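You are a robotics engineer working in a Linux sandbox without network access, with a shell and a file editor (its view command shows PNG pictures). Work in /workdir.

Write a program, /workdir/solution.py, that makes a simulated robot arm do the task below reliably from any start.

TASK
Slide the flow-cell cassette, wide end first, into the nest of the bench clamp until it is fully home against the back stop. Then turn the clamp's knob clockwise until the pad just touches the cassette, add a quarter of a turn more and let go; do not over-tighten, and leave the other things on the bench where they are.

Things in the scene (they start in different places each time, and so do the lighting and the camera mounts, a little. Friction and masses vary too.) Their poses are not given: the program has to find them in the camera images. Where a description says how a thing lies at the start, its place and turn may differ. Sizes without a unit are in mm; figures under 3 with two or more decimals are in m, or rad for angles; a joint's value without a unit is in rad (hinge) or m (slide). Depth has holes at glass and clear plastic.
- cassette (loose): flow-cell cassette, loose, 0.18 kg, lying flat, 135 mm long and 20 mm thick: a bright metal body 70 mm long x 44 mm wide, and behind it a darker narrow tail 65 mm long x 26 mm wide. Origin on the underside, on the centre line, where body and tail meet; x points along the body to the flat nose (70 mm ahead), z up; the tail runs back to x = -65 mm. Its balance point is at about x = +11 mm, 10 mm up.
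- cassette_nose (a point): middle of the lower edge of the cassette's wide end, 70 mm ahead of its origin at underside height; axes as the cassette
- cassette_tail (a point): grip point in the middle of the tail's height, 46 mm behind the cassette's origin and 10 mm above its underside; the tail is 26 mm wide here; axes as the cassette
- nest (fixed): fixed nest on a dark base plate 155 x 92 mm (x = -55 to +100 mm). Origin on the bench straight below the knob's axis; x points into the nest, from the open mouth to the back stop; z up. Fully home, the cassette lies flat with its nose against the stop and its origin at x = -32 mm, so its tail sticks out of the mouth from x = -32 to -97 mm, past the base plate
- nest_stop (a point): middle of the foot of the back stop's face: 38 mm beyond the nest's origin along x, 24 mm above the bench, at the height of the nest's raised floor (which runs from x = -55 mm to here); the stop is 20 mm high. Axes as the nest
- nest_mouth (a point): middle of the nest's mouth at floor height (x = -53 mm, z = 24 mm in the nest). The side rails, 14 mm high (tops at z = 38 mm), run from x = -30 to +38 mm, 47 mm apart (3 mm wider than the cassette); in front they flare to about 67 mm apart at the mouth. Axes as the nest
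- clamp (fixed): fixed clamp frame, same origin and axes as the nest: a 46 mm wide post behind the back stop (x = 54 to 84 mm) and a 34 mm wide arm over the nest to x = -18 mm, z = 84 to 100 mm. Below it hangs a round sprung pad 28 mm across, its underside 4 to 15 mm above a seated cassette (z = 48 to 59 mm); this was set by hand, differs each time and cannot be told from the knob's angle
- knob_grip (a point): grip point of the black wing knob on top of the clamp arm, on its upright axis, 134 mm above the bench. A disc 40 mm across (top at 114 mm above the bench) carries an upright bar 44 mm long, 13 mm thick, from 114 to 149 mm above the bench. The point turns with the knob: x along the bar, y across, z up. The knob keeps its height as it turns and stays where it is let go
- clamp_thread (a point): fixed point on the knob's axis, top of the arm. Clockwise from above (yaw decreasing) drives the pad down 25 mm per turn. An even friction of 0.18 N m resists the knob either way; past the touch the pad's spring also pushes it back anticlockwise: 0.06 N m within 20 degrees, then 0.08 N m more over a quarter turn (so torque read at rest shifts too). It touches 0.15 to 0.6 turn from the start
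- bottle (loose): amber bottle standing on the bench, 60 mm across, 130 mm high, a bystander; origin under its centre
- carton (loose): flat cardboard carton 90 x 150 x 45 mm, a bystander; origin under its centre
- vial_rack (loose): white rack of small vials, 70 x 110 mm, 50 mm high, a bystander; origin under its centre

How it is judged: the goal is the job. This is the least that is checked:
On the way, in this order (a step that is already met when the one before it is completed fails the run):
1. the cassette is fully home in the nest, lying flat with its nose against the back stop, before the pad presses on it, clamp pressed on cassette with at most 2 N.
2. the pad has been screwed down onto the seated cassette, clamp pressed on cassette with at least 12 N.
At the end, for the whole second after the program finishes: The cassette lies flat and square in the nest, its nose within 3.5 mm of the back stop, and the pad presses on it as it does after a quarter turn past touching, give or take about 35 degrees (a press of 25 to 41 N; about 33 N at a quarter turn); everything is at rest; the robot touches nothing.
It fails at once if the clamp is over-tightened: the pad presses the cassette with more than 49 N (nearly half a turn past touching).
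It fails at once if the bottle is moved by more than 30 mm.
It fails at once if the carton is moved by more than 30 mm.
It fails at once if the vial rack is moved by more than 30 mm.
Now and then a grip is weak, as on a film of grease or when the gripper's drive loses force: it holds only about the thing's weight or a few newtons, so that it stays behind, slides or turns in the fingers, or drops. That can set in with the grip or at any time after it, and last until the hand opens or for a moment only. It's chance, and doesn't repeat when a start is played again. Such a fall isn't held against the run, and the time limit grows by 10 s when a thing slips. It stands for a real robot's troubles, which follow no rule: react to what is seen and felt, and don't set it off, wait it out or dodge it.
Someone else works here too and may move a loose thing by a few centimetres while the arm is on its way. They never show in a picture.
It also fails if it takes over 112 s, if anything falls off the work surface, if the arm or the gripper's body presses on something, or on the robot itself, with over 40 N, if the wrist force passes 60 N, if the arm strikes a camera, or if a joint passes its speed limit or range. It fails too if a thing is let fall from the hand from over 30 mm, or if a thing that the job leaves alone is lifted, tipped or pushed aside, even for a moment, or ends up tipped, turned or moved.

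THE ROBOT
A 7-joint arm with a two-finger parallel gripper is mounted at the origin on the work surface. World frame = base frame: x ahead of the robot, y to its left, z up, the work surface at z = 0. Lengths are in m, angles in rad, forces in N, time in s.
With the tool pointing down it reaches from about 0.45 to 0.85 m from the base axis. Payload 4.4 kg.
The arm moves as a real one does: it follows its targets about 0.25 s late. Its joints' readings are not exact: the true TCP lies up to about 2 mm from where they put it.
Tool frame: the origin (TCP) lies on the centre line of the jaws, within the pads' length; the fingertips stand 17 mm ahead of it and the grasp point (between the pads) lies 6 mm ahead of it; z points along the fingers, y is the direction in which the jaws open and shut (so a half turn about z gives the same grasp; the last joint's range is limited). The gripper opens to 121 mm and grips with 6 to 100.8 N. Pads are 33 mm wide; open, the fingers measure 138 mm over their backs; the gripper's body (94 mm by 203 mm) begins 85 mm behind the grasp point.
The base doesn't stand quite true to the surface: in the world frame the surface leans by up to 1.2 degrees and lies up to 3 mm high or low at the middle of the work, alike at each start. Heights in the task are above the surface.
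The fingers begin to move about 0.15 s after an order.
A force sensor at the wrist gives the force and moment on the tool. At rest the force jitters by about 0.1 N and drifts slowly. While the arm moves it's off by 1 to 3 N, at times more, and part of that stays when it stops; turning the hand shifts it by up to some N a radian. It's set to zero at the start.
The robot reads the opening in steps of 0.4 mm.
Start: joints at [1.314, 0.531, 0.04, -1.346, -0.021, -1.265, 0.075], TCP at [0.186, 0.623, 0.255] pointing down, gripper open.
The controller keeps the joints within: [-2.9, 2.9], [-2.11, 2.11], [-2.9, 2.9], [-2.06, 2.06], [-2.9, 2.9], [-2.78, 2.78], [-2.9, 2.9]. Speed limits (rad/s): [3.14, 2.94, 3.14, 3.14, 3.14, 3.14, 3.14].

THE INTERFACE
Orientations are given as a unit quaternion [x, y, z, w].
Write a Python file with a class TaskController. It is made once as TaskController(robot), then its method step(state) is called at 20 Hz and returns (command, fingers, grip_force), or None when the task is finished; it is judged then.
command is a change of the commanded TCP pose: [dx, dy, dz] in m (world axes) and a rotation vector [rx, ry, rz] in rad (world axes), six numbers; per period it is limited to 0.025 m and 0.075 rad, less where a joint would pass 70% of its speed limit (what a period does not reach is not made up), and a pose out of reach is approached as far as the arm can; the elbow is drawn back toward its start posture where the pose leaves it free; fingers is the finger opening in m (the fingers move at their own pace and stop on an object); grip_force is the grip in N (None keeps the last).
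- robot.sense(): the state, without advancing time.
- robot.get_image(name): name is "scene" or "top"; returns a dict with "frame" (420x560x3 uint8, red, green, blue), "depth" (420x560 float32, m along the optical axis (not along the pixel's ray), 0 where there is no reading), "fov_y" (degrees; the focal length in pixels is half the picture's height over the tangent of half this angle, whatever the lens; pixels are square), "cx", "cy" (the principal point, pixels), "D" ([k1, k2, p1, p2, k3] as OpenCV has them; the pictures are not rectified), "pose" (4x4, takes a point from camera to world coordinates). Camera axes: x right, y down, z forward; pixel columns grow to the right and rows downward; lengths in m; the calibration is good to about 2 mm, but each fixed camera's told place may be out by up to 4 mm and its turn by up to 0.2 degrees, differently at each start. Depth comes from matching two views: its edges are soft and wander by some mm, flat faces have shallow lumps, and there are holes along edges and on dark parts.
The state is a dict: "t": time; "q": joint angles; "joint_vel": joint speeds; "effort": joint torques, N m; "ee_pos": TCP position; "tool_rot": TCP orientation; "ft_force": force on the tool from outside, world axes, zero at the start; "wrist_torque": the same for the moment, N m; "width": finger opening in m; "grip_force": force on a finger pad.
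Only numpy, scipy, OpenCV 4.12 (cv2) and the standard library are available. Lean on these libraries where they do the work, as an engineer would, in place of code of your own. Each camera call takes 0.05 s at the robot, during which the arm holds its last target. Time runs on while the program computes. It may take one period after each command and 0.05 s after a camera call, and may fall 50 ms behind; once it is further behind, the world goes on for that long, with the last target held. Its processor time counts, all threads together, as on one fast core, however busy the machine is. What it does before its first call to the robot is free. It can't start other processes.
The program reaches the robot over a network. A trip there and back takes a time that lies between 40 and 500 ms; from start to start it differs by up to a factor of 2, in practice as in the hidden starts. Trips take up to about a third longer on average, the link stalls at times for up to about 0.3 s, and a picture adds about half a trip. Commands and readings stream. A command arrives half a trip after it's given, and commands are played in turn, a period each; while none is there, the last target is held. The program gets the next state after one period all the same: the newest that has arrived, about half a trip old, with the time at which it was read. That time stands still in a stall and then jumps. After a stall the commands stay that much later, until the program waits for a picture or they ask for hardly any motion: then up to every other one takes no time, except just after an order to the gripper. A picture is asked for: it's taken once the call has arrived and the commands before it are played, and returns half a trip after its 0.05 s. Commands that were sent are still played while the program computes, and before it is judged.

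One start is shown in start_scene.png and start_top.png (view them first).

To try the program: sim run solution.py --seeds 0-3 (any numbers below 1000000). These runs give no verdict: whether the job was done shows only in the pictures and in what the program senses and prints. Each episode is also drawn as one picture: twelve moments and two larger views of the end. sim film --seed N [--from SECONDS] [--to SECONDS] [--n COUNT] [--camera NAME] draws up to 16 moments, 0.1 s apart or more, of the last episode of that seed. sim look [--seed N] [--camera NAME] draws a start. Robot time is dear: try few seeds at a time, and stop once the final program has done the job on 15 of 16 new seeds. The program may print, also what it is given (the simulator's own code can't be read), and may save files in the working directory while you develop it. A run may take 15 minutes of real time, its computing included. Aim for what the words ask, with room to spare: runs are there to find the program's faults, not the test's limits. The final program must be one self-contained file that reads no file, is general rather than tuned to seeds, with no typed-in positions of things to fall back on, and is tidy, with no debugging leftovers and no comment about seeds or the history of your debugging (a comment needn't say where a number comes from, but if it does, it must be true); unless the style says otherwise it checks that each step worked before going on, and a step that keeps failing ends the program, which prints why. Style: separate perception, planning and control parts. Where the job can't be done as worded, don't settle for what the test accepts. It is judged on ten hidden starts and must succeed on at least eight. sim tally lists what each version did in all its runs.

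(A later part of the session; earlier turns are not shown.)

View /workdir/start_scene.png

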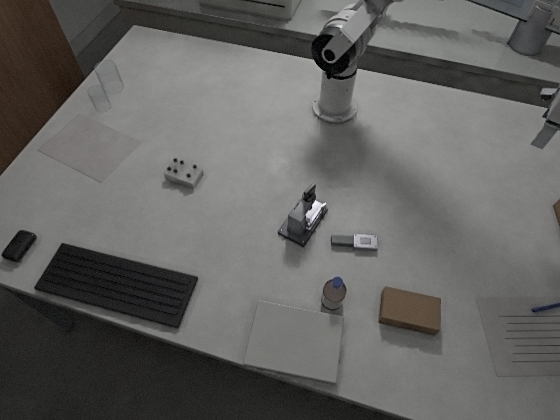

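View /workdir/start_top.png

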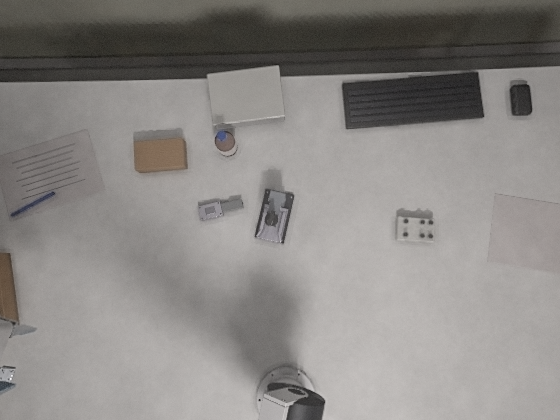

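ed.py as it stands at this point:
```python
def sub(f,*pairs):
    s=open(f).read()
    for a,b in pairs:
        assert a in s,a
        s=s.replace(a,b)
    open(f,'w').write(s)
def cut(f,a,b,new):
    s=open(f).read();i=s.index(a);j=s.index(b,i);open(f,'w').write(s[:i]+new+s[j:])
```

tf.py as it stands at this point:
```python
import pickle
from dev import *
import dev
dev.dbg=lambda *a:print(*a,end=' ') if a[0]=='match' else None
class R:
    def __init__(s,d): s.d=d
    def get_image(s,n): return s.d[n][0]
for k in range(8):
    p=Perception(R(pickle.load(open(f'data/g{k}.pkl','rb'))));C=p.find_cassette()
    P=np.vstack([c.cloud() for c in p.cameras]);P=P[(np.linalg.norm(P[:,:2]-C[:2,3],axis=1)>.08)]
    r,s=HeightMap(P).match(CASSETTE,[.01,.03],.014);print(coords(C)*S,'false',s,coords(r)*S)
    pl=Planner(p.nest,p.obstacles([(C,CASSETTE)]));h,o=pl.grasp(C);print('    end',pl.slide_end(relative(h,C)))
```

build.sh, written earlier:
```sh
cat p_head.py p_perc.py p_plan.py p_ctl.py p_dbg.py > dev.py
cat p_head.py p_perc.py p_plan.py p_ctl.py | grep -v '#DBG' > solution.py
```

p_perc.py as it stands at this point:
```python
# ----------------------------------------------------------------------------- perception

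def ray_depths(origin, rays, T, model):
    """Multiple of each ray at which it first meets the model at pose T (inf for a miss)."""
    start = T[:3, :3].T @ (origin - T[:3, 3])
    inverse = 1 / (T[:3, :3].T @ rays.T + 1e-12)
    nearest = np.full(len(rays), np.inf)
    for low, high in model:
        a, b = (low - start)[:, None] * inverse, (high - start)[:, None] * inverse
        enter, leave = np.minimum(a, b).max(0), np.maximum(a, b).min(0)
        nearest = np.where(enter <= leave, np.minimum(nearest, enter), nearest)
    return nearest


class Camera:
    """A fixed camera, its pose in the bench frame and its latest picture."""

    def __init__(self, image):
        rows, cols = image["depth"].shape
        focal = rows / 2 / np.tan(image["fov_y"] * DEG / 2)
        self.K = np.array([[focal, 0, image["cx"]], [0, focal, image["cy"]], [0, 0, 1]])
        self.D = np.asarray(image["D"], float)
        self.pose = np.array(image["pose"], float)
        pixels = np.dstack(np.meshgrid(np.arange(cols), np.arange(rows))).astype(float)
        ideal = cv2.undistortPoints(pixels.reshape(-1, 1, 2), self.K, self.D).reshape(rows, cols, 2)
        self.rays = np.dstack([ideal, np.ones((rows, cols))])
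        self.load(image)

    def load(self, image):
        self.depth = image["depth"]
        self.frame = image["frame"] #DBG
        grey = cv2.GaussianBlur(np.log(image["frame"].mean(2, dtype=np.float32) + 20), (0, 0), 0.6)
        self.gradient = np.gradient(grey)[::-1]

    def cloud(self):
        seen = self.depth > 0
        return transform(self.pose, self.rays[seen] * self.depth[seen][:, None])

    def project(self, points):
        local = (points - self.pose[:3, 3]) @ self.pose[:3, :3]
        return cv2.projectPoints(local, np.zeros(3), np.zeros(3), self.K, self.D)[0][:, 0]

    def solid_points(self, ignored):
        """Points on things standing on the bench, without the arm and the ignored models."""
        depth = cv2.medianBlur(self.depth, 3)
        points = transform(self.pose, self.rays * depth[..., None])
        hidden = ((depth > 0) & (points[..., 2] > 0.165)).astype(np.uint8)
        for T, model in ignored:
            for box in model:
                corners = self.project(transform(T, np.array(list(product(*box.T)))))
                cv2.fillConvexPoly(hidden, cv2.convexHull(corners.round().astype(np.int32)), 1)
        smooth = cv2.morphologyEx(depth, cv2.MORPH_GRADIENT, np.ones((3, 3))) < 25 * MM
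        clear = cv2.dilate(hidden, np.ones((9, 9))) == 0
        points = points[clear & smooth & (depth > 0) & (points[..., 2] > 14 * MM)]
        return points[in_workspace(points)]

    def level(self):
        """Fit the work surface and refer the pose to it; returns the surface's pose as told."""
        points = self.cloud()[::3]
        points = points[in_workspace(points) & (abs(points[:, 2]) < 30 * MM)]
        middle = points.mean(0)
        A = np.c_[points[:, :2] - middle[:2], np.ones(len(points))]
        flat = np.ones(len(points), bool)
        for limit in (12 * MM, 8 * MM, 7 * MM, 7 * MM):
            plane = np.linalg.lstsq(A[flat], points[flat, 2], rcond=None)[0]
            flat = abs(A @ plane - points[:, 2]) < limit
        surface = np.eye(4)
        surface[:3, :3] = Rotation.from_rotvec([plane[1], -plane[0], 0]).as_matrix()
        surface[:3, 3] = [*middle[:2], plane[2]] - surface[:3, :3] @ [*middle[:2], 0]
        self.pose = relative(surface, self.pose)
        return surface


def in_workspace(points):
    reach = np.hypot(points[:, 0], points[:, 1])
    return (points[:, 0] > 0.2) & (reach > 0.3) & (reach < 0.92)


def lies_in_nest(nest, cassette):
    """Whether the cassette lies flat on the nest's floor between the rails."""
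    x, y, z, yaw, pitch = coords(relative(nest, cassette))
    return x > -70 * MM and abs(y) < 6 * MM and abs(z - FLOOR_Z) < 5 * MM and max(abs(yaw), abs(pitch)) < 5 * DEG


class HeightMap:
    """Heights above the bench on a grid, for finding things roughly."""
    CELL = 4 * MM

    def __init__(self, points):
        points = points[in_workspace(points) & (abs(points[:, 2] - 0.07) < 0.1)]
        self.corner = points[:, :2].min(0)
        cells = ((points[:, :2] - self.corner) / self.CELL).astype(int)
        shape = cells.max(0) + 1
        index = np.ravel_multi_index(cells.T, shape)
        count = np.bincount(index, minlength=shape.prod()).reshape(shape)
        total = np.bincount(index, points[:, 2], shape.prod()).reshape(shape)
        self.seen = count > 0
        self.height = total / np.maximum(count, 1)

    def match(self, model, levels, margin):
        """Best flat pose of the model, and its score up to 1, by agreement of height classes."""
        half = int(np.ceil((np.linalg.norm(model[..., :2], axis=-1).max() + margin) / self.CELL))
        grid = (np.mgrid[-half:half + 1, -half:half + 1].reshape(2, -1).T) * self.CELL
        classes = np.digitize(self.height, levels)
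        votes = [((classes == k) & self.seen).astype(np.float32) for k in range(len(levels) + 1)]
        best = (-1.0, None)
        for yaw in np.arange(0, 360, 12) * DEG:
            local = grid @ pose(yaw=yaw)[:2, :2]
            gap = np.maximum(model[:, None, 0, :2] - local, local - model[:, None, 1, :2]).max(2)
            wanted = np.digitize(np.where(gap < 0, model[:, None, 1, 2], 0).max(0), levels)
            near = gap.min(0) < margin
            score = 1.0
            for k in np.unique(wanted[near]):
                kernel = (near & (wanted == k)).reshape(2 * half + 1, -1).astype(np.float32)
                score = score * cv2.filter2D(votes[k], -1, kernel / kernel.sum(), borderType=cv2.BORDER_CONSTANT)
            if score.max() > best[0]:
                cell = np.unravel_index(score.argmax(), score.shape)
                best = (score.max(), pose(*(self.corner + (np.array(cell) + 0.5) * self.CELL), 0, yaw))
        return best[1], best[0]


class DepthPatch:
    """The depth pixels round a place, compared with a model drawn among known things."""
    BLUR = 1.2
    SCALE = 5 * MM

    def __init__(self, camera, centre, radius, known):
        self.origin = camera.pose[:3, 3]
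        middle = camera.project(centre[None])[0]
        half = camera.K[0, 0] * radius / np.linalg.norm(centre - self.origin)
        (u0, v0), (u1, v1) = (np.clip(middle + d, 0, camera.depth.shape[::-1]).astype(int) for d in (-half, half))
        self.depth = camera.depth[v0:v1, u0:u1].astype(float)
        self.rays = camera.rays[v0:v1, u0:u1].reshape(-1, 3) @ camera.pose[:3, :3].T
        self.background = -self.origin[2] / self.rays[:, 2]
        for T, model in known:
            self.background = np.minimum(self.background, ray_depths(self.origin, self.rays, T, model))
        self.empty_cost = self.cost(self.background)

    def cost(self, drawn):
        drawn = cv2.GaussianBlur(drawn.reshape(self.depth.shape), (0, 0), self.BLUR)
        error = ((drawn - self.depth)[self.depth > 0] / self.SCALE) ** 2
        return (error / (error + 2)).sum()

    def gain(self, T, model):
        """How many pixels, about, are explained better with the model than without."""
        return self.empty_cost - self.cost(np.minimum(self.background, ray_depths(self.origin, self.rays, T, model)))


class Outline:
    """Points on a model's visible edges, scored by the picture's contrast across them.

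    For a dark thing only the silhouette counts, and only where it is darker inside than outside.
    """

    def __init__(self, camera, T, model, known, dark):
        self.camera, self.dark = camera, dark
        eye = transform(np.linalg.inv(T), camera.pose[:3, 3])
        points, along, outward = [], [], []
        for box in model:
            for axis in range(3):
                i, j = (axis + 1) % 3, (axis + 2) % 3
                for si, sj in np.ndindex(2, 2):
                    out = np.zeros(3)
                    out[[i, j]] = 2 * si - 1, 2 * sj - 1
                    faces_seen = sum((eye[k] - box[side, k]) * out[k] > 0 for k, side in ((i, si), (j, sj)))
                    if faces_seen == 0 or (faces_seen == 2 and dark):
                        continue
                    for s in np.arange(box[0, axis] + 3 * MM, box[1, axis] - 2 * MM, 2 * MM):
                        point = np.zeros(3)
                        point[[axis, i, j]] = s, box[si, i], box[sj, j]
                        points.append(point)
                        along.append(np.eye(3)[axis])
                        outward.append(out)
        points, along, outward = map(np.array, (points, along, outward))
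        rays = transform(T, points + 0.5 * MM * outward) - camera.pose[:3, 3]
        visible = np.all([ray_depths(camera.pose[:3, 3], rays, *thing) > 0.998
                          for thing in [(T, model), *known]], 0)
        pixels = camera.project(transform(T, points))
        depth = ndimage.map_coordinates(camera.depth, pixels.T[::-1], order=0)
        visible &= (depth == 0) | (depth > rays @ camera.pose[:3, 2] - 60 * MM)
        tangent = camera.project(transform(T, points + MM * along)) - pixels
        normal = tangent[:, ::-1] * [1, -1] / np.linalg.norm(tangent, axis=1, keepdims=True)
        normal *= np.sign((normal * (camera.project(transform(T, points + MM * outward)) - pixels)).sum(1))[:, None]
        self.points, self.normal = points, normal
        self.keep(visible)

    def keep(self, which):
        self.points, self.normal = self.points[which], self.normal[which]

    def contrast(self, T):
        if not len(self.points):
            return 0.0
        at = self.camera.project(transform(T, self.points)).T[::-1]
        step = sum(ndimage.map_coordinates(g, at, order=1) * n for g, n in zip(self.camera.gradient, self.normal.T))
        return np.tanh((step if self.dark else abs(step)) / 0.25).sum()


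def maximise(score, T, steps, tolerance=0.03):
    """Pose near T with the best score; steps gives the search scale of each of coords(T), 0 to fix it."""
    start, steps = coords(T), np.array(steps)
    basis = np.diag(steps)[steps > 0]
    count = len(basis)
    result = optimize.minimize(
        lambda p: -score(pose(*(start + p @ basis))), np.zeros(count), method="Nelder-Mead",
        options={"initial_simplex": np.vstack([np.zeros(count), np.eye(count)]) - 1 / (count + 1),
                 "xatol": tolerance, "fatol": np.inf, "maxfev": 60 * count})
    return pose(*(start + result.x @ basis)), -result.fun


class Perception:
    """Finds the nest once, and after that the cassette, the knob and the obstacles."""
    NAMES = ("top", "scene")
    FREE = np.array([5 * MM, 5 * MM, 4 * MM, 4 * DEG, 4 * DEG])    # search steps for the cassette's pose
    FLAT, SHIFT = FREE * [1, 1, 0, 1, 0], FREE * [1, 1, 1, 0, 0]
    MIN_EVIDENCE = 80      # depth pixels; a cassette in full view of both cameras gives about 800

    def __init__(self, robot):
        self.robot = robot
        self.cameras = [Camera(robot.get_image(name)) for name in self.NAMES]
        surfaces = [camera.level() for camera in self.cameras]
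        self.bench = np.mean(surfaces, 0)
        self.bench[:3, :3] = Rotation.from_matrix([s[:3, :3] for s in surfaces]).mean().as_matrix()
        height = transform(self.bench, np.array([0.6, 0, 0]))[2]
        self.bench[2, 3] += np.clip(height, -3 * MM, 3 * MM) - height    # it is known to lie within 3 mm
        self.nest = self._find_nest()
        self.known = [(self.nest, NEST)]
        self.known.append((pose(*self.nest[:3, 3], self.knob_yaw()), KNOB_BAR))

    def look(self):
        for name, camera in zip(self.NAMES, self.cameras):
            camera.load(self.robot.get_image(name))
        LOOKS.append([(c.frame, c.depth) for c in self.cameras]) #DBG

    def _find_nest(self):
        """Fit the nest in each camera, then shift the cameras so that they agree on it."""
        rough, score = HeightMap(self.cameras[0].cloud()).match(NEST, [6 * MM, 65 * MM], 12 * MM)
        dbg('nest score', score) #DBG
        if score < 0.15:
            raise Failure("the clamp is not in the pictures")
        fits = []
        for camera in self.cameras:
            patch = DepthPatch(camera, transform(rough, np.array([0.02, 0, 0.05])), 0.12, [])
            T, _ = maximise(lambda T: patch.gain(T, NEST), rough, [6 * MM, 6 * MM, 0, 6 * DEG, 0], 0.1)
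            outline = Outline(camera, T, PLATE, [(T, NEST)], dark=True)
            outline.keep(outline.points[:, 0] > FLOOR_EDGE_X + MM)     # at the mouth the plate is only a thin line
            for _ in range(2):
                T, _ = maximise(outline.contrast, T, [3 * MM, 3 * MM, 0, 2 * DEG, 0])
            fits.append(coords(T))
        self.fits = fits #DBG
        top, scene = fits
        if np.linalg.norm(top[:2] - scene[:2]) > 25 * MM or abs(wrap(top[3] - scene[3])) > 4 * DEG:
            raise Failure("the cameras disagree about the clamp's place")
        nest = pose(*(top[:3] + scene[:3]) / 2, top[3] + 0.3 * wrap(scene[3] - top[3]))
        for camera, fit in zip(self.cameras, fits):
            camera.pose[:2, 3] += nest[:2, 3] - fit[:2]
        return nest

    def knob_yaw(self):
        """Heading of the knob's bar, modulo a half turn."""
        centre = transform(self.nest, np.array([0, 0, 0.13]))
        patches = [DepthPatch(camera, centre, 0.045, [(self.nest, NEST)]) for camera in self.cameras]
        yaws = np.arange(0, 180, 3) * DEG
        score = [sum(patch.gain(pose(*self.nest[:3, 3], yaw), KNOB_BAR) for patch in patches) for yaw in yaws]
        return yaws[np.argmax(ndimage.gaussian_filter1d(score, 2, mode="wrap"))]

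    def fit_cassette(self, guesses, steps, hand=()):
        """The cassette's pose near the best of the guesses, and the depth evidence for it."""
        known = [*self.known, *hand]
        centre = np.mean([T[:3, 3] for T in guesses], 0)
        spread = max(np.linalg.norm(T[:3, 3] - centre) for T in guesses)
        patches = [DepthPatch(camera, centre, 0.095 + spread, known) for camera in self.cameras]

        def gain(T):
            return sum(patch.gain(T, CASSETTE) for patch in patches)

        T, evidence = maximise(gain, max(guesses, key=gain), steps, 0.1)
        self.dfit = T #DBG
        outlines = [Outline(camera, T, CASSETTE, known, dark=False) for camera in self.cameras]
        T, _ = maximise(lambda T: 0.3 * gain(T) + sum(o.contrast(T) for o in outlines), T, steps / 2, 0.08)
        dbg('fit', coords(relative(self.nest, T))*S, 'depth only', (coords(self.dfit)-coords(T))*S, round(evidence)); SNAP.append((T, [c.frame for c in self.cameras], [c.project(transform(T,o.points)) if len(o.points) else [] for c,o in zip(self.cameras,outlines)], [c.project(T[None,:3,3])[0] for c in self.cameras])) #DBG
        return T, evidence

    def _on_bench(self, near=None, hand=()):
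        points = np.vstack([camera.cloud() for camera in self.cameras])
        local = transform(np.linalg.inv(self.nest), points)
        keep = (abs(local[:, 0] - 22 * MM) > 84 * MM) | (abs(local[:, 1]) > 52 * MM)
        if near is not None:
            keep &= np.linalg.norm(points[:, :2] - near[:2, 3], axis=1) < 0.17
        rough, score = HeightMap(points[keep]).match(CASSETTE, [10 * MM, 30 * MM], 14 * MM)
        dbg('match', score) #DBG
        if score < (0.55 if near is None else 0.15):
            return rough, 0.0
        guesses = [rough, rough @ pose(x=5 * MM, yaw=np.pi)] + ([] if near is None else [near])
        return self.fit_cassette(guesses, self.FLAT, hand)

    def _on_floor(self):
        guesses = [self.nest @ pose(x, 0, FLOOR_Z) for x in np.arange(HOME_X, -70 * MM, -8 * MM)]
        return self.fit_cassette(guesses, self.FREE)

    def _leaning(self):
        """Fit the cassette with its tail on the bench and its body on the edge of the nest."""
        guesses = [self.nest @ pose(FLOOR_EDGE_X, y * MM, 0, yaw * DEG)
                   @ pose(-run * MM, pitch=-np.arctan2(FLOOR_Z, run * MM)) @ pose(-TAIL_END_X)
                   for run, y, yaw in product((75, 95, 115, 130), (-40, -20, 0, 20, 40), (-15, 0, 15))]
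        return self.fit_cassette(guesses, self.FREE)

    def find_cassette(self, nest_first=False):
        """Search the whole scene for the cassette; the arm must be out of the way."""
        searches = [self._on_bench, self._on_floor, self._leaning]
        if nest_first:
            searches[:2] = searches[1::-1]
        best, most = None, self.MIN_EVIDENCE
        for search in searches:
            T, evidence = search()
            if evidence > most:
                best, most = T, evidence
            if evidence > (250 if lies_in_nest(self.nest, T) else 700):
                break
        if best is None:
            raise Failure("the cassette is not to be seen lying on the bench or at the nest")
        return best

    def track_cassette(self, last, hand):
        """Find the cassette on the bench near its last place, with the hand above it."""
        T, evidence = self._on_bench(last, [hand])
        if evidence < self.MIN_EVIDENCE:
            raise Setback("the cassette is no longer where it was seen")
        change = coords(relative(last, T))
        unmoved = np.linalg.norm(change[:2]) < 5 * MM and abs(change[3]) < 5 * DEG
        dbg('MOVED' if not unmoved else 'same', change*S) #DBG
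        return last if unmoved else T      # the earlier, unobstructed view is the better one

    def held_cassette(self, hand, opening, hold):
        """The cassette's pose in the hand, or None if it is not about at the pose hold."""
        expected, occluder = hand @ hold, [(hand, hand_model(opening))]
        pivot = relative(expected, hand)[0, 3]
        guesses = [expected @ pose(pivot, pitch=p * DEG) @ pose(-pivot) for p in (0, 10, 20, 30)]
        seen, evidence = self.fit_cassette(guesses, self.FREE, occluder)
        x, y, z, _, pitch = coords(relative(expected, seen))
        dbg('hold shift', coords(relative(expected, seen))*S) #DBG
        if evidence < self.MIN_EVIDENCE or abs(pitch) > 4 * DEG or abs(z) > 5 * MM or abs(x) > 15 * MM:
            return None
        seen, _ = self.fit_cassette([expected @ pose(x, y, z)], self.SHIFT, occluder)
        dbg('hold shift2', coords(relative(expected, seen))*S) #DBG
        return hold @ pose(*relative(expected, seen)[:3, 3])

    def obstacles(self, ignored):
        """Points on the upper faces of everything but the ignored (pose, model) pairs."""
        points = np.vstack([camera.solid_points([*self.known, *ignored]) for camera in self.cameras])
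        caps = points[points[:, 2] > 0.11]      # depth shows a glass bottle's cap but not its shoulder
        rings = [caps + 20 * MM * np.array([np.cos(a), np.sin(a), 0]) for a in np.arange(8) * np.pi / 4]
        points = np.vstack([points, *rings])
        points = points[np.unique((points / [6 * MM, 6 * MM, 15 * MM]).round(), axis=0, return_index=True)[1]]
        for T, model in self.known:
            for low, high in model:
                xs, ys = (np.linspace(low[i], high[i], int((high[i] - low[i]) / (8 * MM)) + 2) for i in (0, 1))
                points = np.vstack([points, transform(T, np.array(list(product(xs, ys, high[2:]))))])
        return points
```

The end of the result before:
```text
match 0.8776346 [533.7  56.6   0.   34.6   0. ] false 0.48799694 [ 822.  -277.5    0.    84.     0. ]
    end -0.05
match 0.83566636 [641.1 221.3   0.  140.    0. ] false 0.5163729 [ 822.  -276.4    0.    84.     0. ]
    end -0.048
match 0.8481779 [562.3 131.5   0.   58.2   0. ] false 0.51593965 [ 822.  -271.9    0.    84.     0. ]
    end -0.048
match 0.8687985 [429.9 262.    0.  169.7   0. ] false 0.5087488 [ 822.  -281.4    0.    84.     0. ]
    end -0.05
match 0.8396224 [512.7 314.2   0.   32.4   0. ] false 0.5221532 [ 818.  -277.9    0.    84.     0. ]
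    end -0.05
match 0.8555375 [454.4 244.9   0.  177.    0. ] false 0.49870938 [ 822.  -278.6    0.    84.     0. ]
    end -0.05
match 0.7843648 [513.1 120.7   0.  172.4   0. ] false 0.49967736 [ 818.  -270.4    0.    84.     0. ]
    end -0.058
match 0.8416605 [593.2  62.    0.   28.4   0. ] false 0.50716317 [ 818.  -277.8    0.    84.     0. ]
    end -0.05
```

```bash
cd /workdir; python3 - <<'E'
from ed import *
sub('p_perc.py',
('''                score = score * cv2.filter2D(votes[k], -1, kernel / kernel.sum(), borderType=cv2.BORDER_CONSTANT)
''','''                share = cv2.filter2D(votes[k], -1, kernel / kernel.sum(), borderType=cv2.BORDER_CONSTANT)
                score = score * (share if k else share ** 2)     # bare bench all round tells it from a larger thing
'''),
("points[:, :2] - near[:2, 3], axis=1) < 0.17","points[:, :2] - near[:2, 3], axis=1) < 0.14"),
("(0.55 if near is None else 0.15)","(0.4 if near is None else 0.05)"),
("        if score < 0.15:\n","        if score < 0.12:\n"))
E
sh build.sh; python3 tf.py | grep match
cat > mk.sh <<'X'
cat dev.py > $1; cat >> $1 <<E

def since(n,k=0):
    t=[t for t,m in EV if m==n]
    return G['arm'].time-t[k] if len(t)>k else -1
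def inject(arm,c):
    if $2: return c[0],0.06,c[2]
    if $3: return c[0],c[1],6.0
    return c
E
X
sh mk.sh injC.py "2.6<since('floor')<3.2" "2<since('bar',1)<2.4"
F='nest score\| path '
sim run injC.py --seeds 8 | grep -v "$F"; sim run dev.py --seeds 9-10 | grep -v "$F"
```

```text
match 0.84359896 [533.7  56.4   0.   34.8   0. ] false 0.30895478 [ 598.  -213.5    0.    72.     0. ]
match 0.74307173 [641.1 221.3   0.  140.    0. ] false 0.2987539 [ 822.  -272.4    0.    84.     0. ]
match 0.7913354 [562.5 131.3   0.   58.1   0. ] false 0.30224657 [470.  -31.9   0.  -60.    0. ]
match 0.80639863 [429.9 262.    0.  169.7   0. ] false 0.2896757 [ 830.  -209.4    0.   -96.     0. ]
match 0.7582185 [512.7 314.2   0.   32.4   0. ] false 0.29980776 [ 818.  -277.9    0.    84.     0. ]
match 0.76484424 [454.2 244.9   0.  177.1   0. ] false 0.31104764 [ 582.  -110.6    0.   -84.     0. ]
match 0.6943936 [513.1 120.7   0.  172.4   0. ] false 0.29635963 [ 798.  -234.4    0.    12.     0. ]
match 0.77871084 [593.2  62.    0.   28.4   0. ] false 0.29808486 [ 826.  -205.8    0.   -96.     0. ]
seed 8: ran (93.97 s, 1.75 s of it while the program computed)
  peaks (forces smoothed over 0.04 s; joint_speed as a share of its limit): {'wrist_N': 33.2, 'joint_speed': 0.38}; upsets: ['cassette was moved 16 mm at 3.6 s']
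  printed:
    0.0 nest [674.7  73.6   0.   11.6   0. ] [-1.   0.   0.   0.1  0. ]
    0.0 match 0.697
    0.0 fit [-178.8  128.7    0.    42.1   -0. ] depth only [0.5 0.4 0.  2.6 0. ] 819
    0.0 pick
    5.2 match 0.253
    5.2 fit [-167.9  140.     0.    43.5   -0. ] depth only [-2.7 -0.6  0.  -1.5  0. ] 385
    5.2 MOVED [15.7  1.1  0.   1.4 -0. ]
    6.6 match 0.265
    6.6 fit [-166.9  139.6    0.    42.8   -0. ] depth only [-2.9 -0.8  0.  -1.3  0. ] 338
    6.6 same [ 0.4 -0.9  0.  -0.7 -0. ]
    6.6 grasp [-28.   0.  22.   0.  -0.] room 0.084 q7 -0.688
    11.4 bring
    13.4 fit [-161.2   93.2   47.8    1.2   -0.6] depth only [ 0.7 -0.1 -0.1 -0.5  0.1] 458
    13.4 hold shift [ 3.8 -1.8 -0.2  1.2 -0.6]
    13.4 fit [-162.2   94.6   48.4   -0.    -0. ] depth only [ 1.4 -1.3 -0.5  0.   0. ] 454
    13.4 hold shift2 [ 2.8 -0.4  0.4 -0.  -0. ]
    13.4 insert
    18.4 floor True 1.164
    23.0 slid True [-72.3   0.3  27.4  -0.   -0. ] [-7.9 -0.5 18.3]
    25.0 slid True [-68.8   0.4  28.   -0.    0. ] [-7.9 -0.5 18.5]
    26.9 slid True [-66.2   0.4  28.5  -0.    0.1] [-8.5 -0.7 18.2]
    28.7 slid True [-64.5   0.4  28.9  -0.    0.2] [-8.6 -0.8 16.6]
    32.6 set down
    35.4 resync [-0.7 -0.3 -1.7  0.   0.1]
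    38.4 s: the cassette has caught on its way in; looking again
    38.4 withdraw
    41.3 fit [ -7.3   4.9 -11.4   2.8  -6.4] depth only [-7.1  1.3 -1.8  0.2  1.7] 3
    41.3 match 0.817
    41.3 fit [-177.8   91.3    0.     0.9   -0. ] depth only [-0.4 -0.1  0.   0.9  0. ] 842
    41.3 pick
    44.8 match 0.397
    44.8 fit [-176.7   91.     0.     0.2   -0. ] depth only [ 0.1 -0.6  0.   1.2  0. ] 423
    44.8 same [ 1.1 -0.4  0.  -0.7 -0. ]
    44.8 grasp [-28.   0.  22.   0.  -0.] room 0.1 q7 -0.104
    49.4 bring
    50.8 fit [-164.1   91.7   46.3    2.    -1.6] depth only [-0.  -1.   1.1  0.1  0.5] 451
    50.8 hold shift [ 0.9 -3.3 -1.7  2.  -1.6]
    50.8 fit [-164.3   93.1   47.1   -0.    -0. ] depth only [-0.2 -0.4  0.5  0.   0. ] 440
    50.8 hold shift2 [ 0.7 -1.9 -0.9 -0.  -0. ]
    50.8 insert
    56.0 floor True -1.47
    61.7 slid False [-48.5   0.1  23.5   0.    0.1] [-0.2  0.  -0.2]
    63.0 push
    67.1 pushed True 0.591 [-81.4   2.1  45.   -0.    0.2]
    67.3 withdraw
    70.4 fit [-31.   -2.8  24.9  -2.   -2.4] depth only [-1.6  1.9  0.   0.4  0.9] 359
    74.4 stroke 0.0 42.0 [0. 2.]
    75.9 bar 12.88 [-0.5  2.2]
    77.8 turned 40.971 None 0.172
    82.0 stroke 40.971 362.943 [-0.8  2.2]
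    83.5 bar 12.88 [-0.9  2.7]
    90.0 turned 237.364 148.0 0.332
    done: the cassette is home and the knob is a quarter turn past the touch
    log 674_73
seed 8 drawn, picture: /workdir/pics/film_20_8.png
1 run
seed 9: ran (83.82 s, 1.81 s of it while the program computed)
  peaks (forces smoothed over 0.04 s; joint_speed as a share of its limit): {'wrist_N': 13.42, 'joint_speed': 0.38}; upsets: ['cassette was moved 22 mm at 3.7 s']
  printed:
    0.0 nest [563.5 -40.6   0.   10.9   0. ] [ 6.4 -2.7  0.  -0.   0. ]
    0.0 match 0.787
    0.0 fit [-20.  236.    0.   12.2  -0. ] depth only [-1.1 -1.3  0.  -0.1  0. ] 758
    0.0 pick
    5.2 match 0.393
    5.2 fit [-41.  229.4   0.   11.9  -0. ] depth only [-1.9 -1.1  0.   1.4  0. ] 307
    5.2 MOVED [-21.9  -1.9   0.   -0.3  -0. ]
    7.1 match 0.459
    7.1 fit [-40.6 227.9   0.   13.1  -0. ] depth only [-1.9 -1.6  0.   0.3  0. ] 366
    7.1 same [ 0.  -1.6  0.   1.2 -0. ]
    7.1 grasp [-28.  -0.  22.   0.  -0.] room 0.1 q7 -0.132
    12.3 bring
    14.3 fit [-106.3   96.    47.1   -1.2   -2.2] depth only [ 1.4 -0.3 -0.9  1.  -0.9] 343
    14.3 hold shift [ 1.7  1.  -0.9 -1.2 -2.2]
    14.3 fit [-108.8   95.4   47.7   -0.    -0. ] depth only [ 3.3  0.3 -0.4  0.   0. ] 325
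    14.3 hold shift2 [-0.8  0.4 -0.3 -0.  -0. ]
    14.3 insert
    20.3 set down
    25.1 s: the hand has met something on its way; looking again
    25.1 withdraw
    28.1 fit [  5.1  -3.5 -74.9  39.3  -1.9] depth only [ -6.4  -9.8  48.9 -26.3   6.4] 0
    28.1 match 0.803
    28.1 fit [-106.2   96.6    0.    -0.8   -0. ] depth only [-1.  -0.8  0.   0.2  0. ] 706
    28.1 pick
    32.4 match 0.415
    32.4 fit [-106.1   95.7    0.    -0.3   -0. ] depth only [ 0.1  1.3  0.  -3.2  0. ] 393
    32.4 same [ 0.1 -0.9  0.   0.6 -0. ]
    32.4 grasp [-28.   0.  22.   0.  -0.] room 0.064 q7 -0.57
    37.5 bring
    38.8 fit [-108.7   96.    47.6   -0.7   -0.7] depth only [-0.5 -0.2  0.3  0.9  0.6] 348
    38.8 hold shift [-0.7  1.  -0.4 -0.7 -0.7]
    38.8 fit [-109.2   95.8   47.7    0.    -0. ] depth only [0.5 0.2 0.4 0.  0. ] 345
    38.8 hold shift2 [-1.2  0.8 -0.3  0.  -0. ]
    38.8 insert
    44.1 floor True 0.584
    49.8 slid False [-49.7   0.3  25.2  -0.   -0.1] [-0.3 -0.  -0.1]
    51.0 push
    55.4 pushed True 0.623 [-81.4  -0.1  46.9  -0.    0.1]
    55.6 withdraw
    58.7 fit [-30.9   1.6  23.5  -0.3  -1.5] depth only [-1.5  0.3 -0.1  0.7 -0.1] 316
    63.4 stroke 0.0 42.0 [ 0.  -0.6]
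    65.0 bar 12.88 [ 0.1 -1.7]
    67.1 turned 40.764 None 0.176
    71.6 stroke 40.764 376.637 [-0.2 -1.7]
    73.3 bar 12.88 [ 0.  -1.5]
    80.0 turned 244.666 156.0 0.371
    done: the cassette is home and the knob is a quarter turn past the touch
    log 563_-40
seed 10: ran (54.54 s, 1.03 s of it while the program computed)
  peaks (forces smoothed over 0.04 s; joint_speed as a share of its limit): {'wrist_N': 13.04, 'joint_speed': 0.38}
  printed:
    0.0 nest [ 601.5 -251.1    0.   -14.     0. ] [-1.5 -4.2  0.  -0.1  0. ]
    0.0 match 0.681
    0.0 fit [-218.4  495.4    0.    81.    -0. ] depth only [-1.  -1.1  0.   0.8  0. ] 846
    0.0 pick
    4.8 match 0.265
    4.8 fit [-218.6  495.9    0.    80.6   -0. ] depth only [-1.9  1.5  0.   0.1  0. ] 310
    4.8 same [ 0.5  0.3  0.  -0.4 -0. ]
    4.8 grasp [-28.  -0.  22.  -0.  -0.] room 0.1 q7 -0.695
    9.7 bring
    12.9 fit [-108.3   93.9   48.2    2.3   -3.2] depth only [ 0.1  0.1  0.2 -0.1  0.3] 362
    12.9 hold shift [-0.3 -1.1  0.2  2.3 -3.2]
    12.9 fit [-108.2   94.7   48.9   -0.    -0. ] depth only [-0.9 -0.2  1.1  0.   0. ] 359
    12.9 hold shift2 [-0.2 -0.3  0.9 -0.  -0. ]
    12.9 insert
    17.7 floor True 2.195
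    23.1 slid False [-49.7   0.3  26.9  -0.   -0.1] [-0.2  0.1  0.1]
    24.3 push
    28.3 pushed True -0.066 [-82.1   1.   46.7  -0.    0.1]
    28.5 withdraw
    31.8 fit [-31.9   2.6  24.6   0.1   1.3] depth only [-2.7 -0.3 -0.  -1.2 -0.7] 599
    36.4 stroke 0.0 42.0 [-0.   0.6]
    37.9 bar 12.88 [-0.1  0.5]
    39.9 turned 40.978 None 0.168
    44.4 stroke 40.978 361.963 [-0.1  0.5]
    45.9 bar 12.88 [-0.   0.9]
    50.7 turned 177.798 89.0 0.378
    done: the cassette is home and the knob is a quarter turn past the touch
    log 601_-251
seed 9 drawn, picture: /workdir/pics/film_22_9.png
seed 10 drawn, picture: /workdir/pics/film_22_10.png
2 run
```

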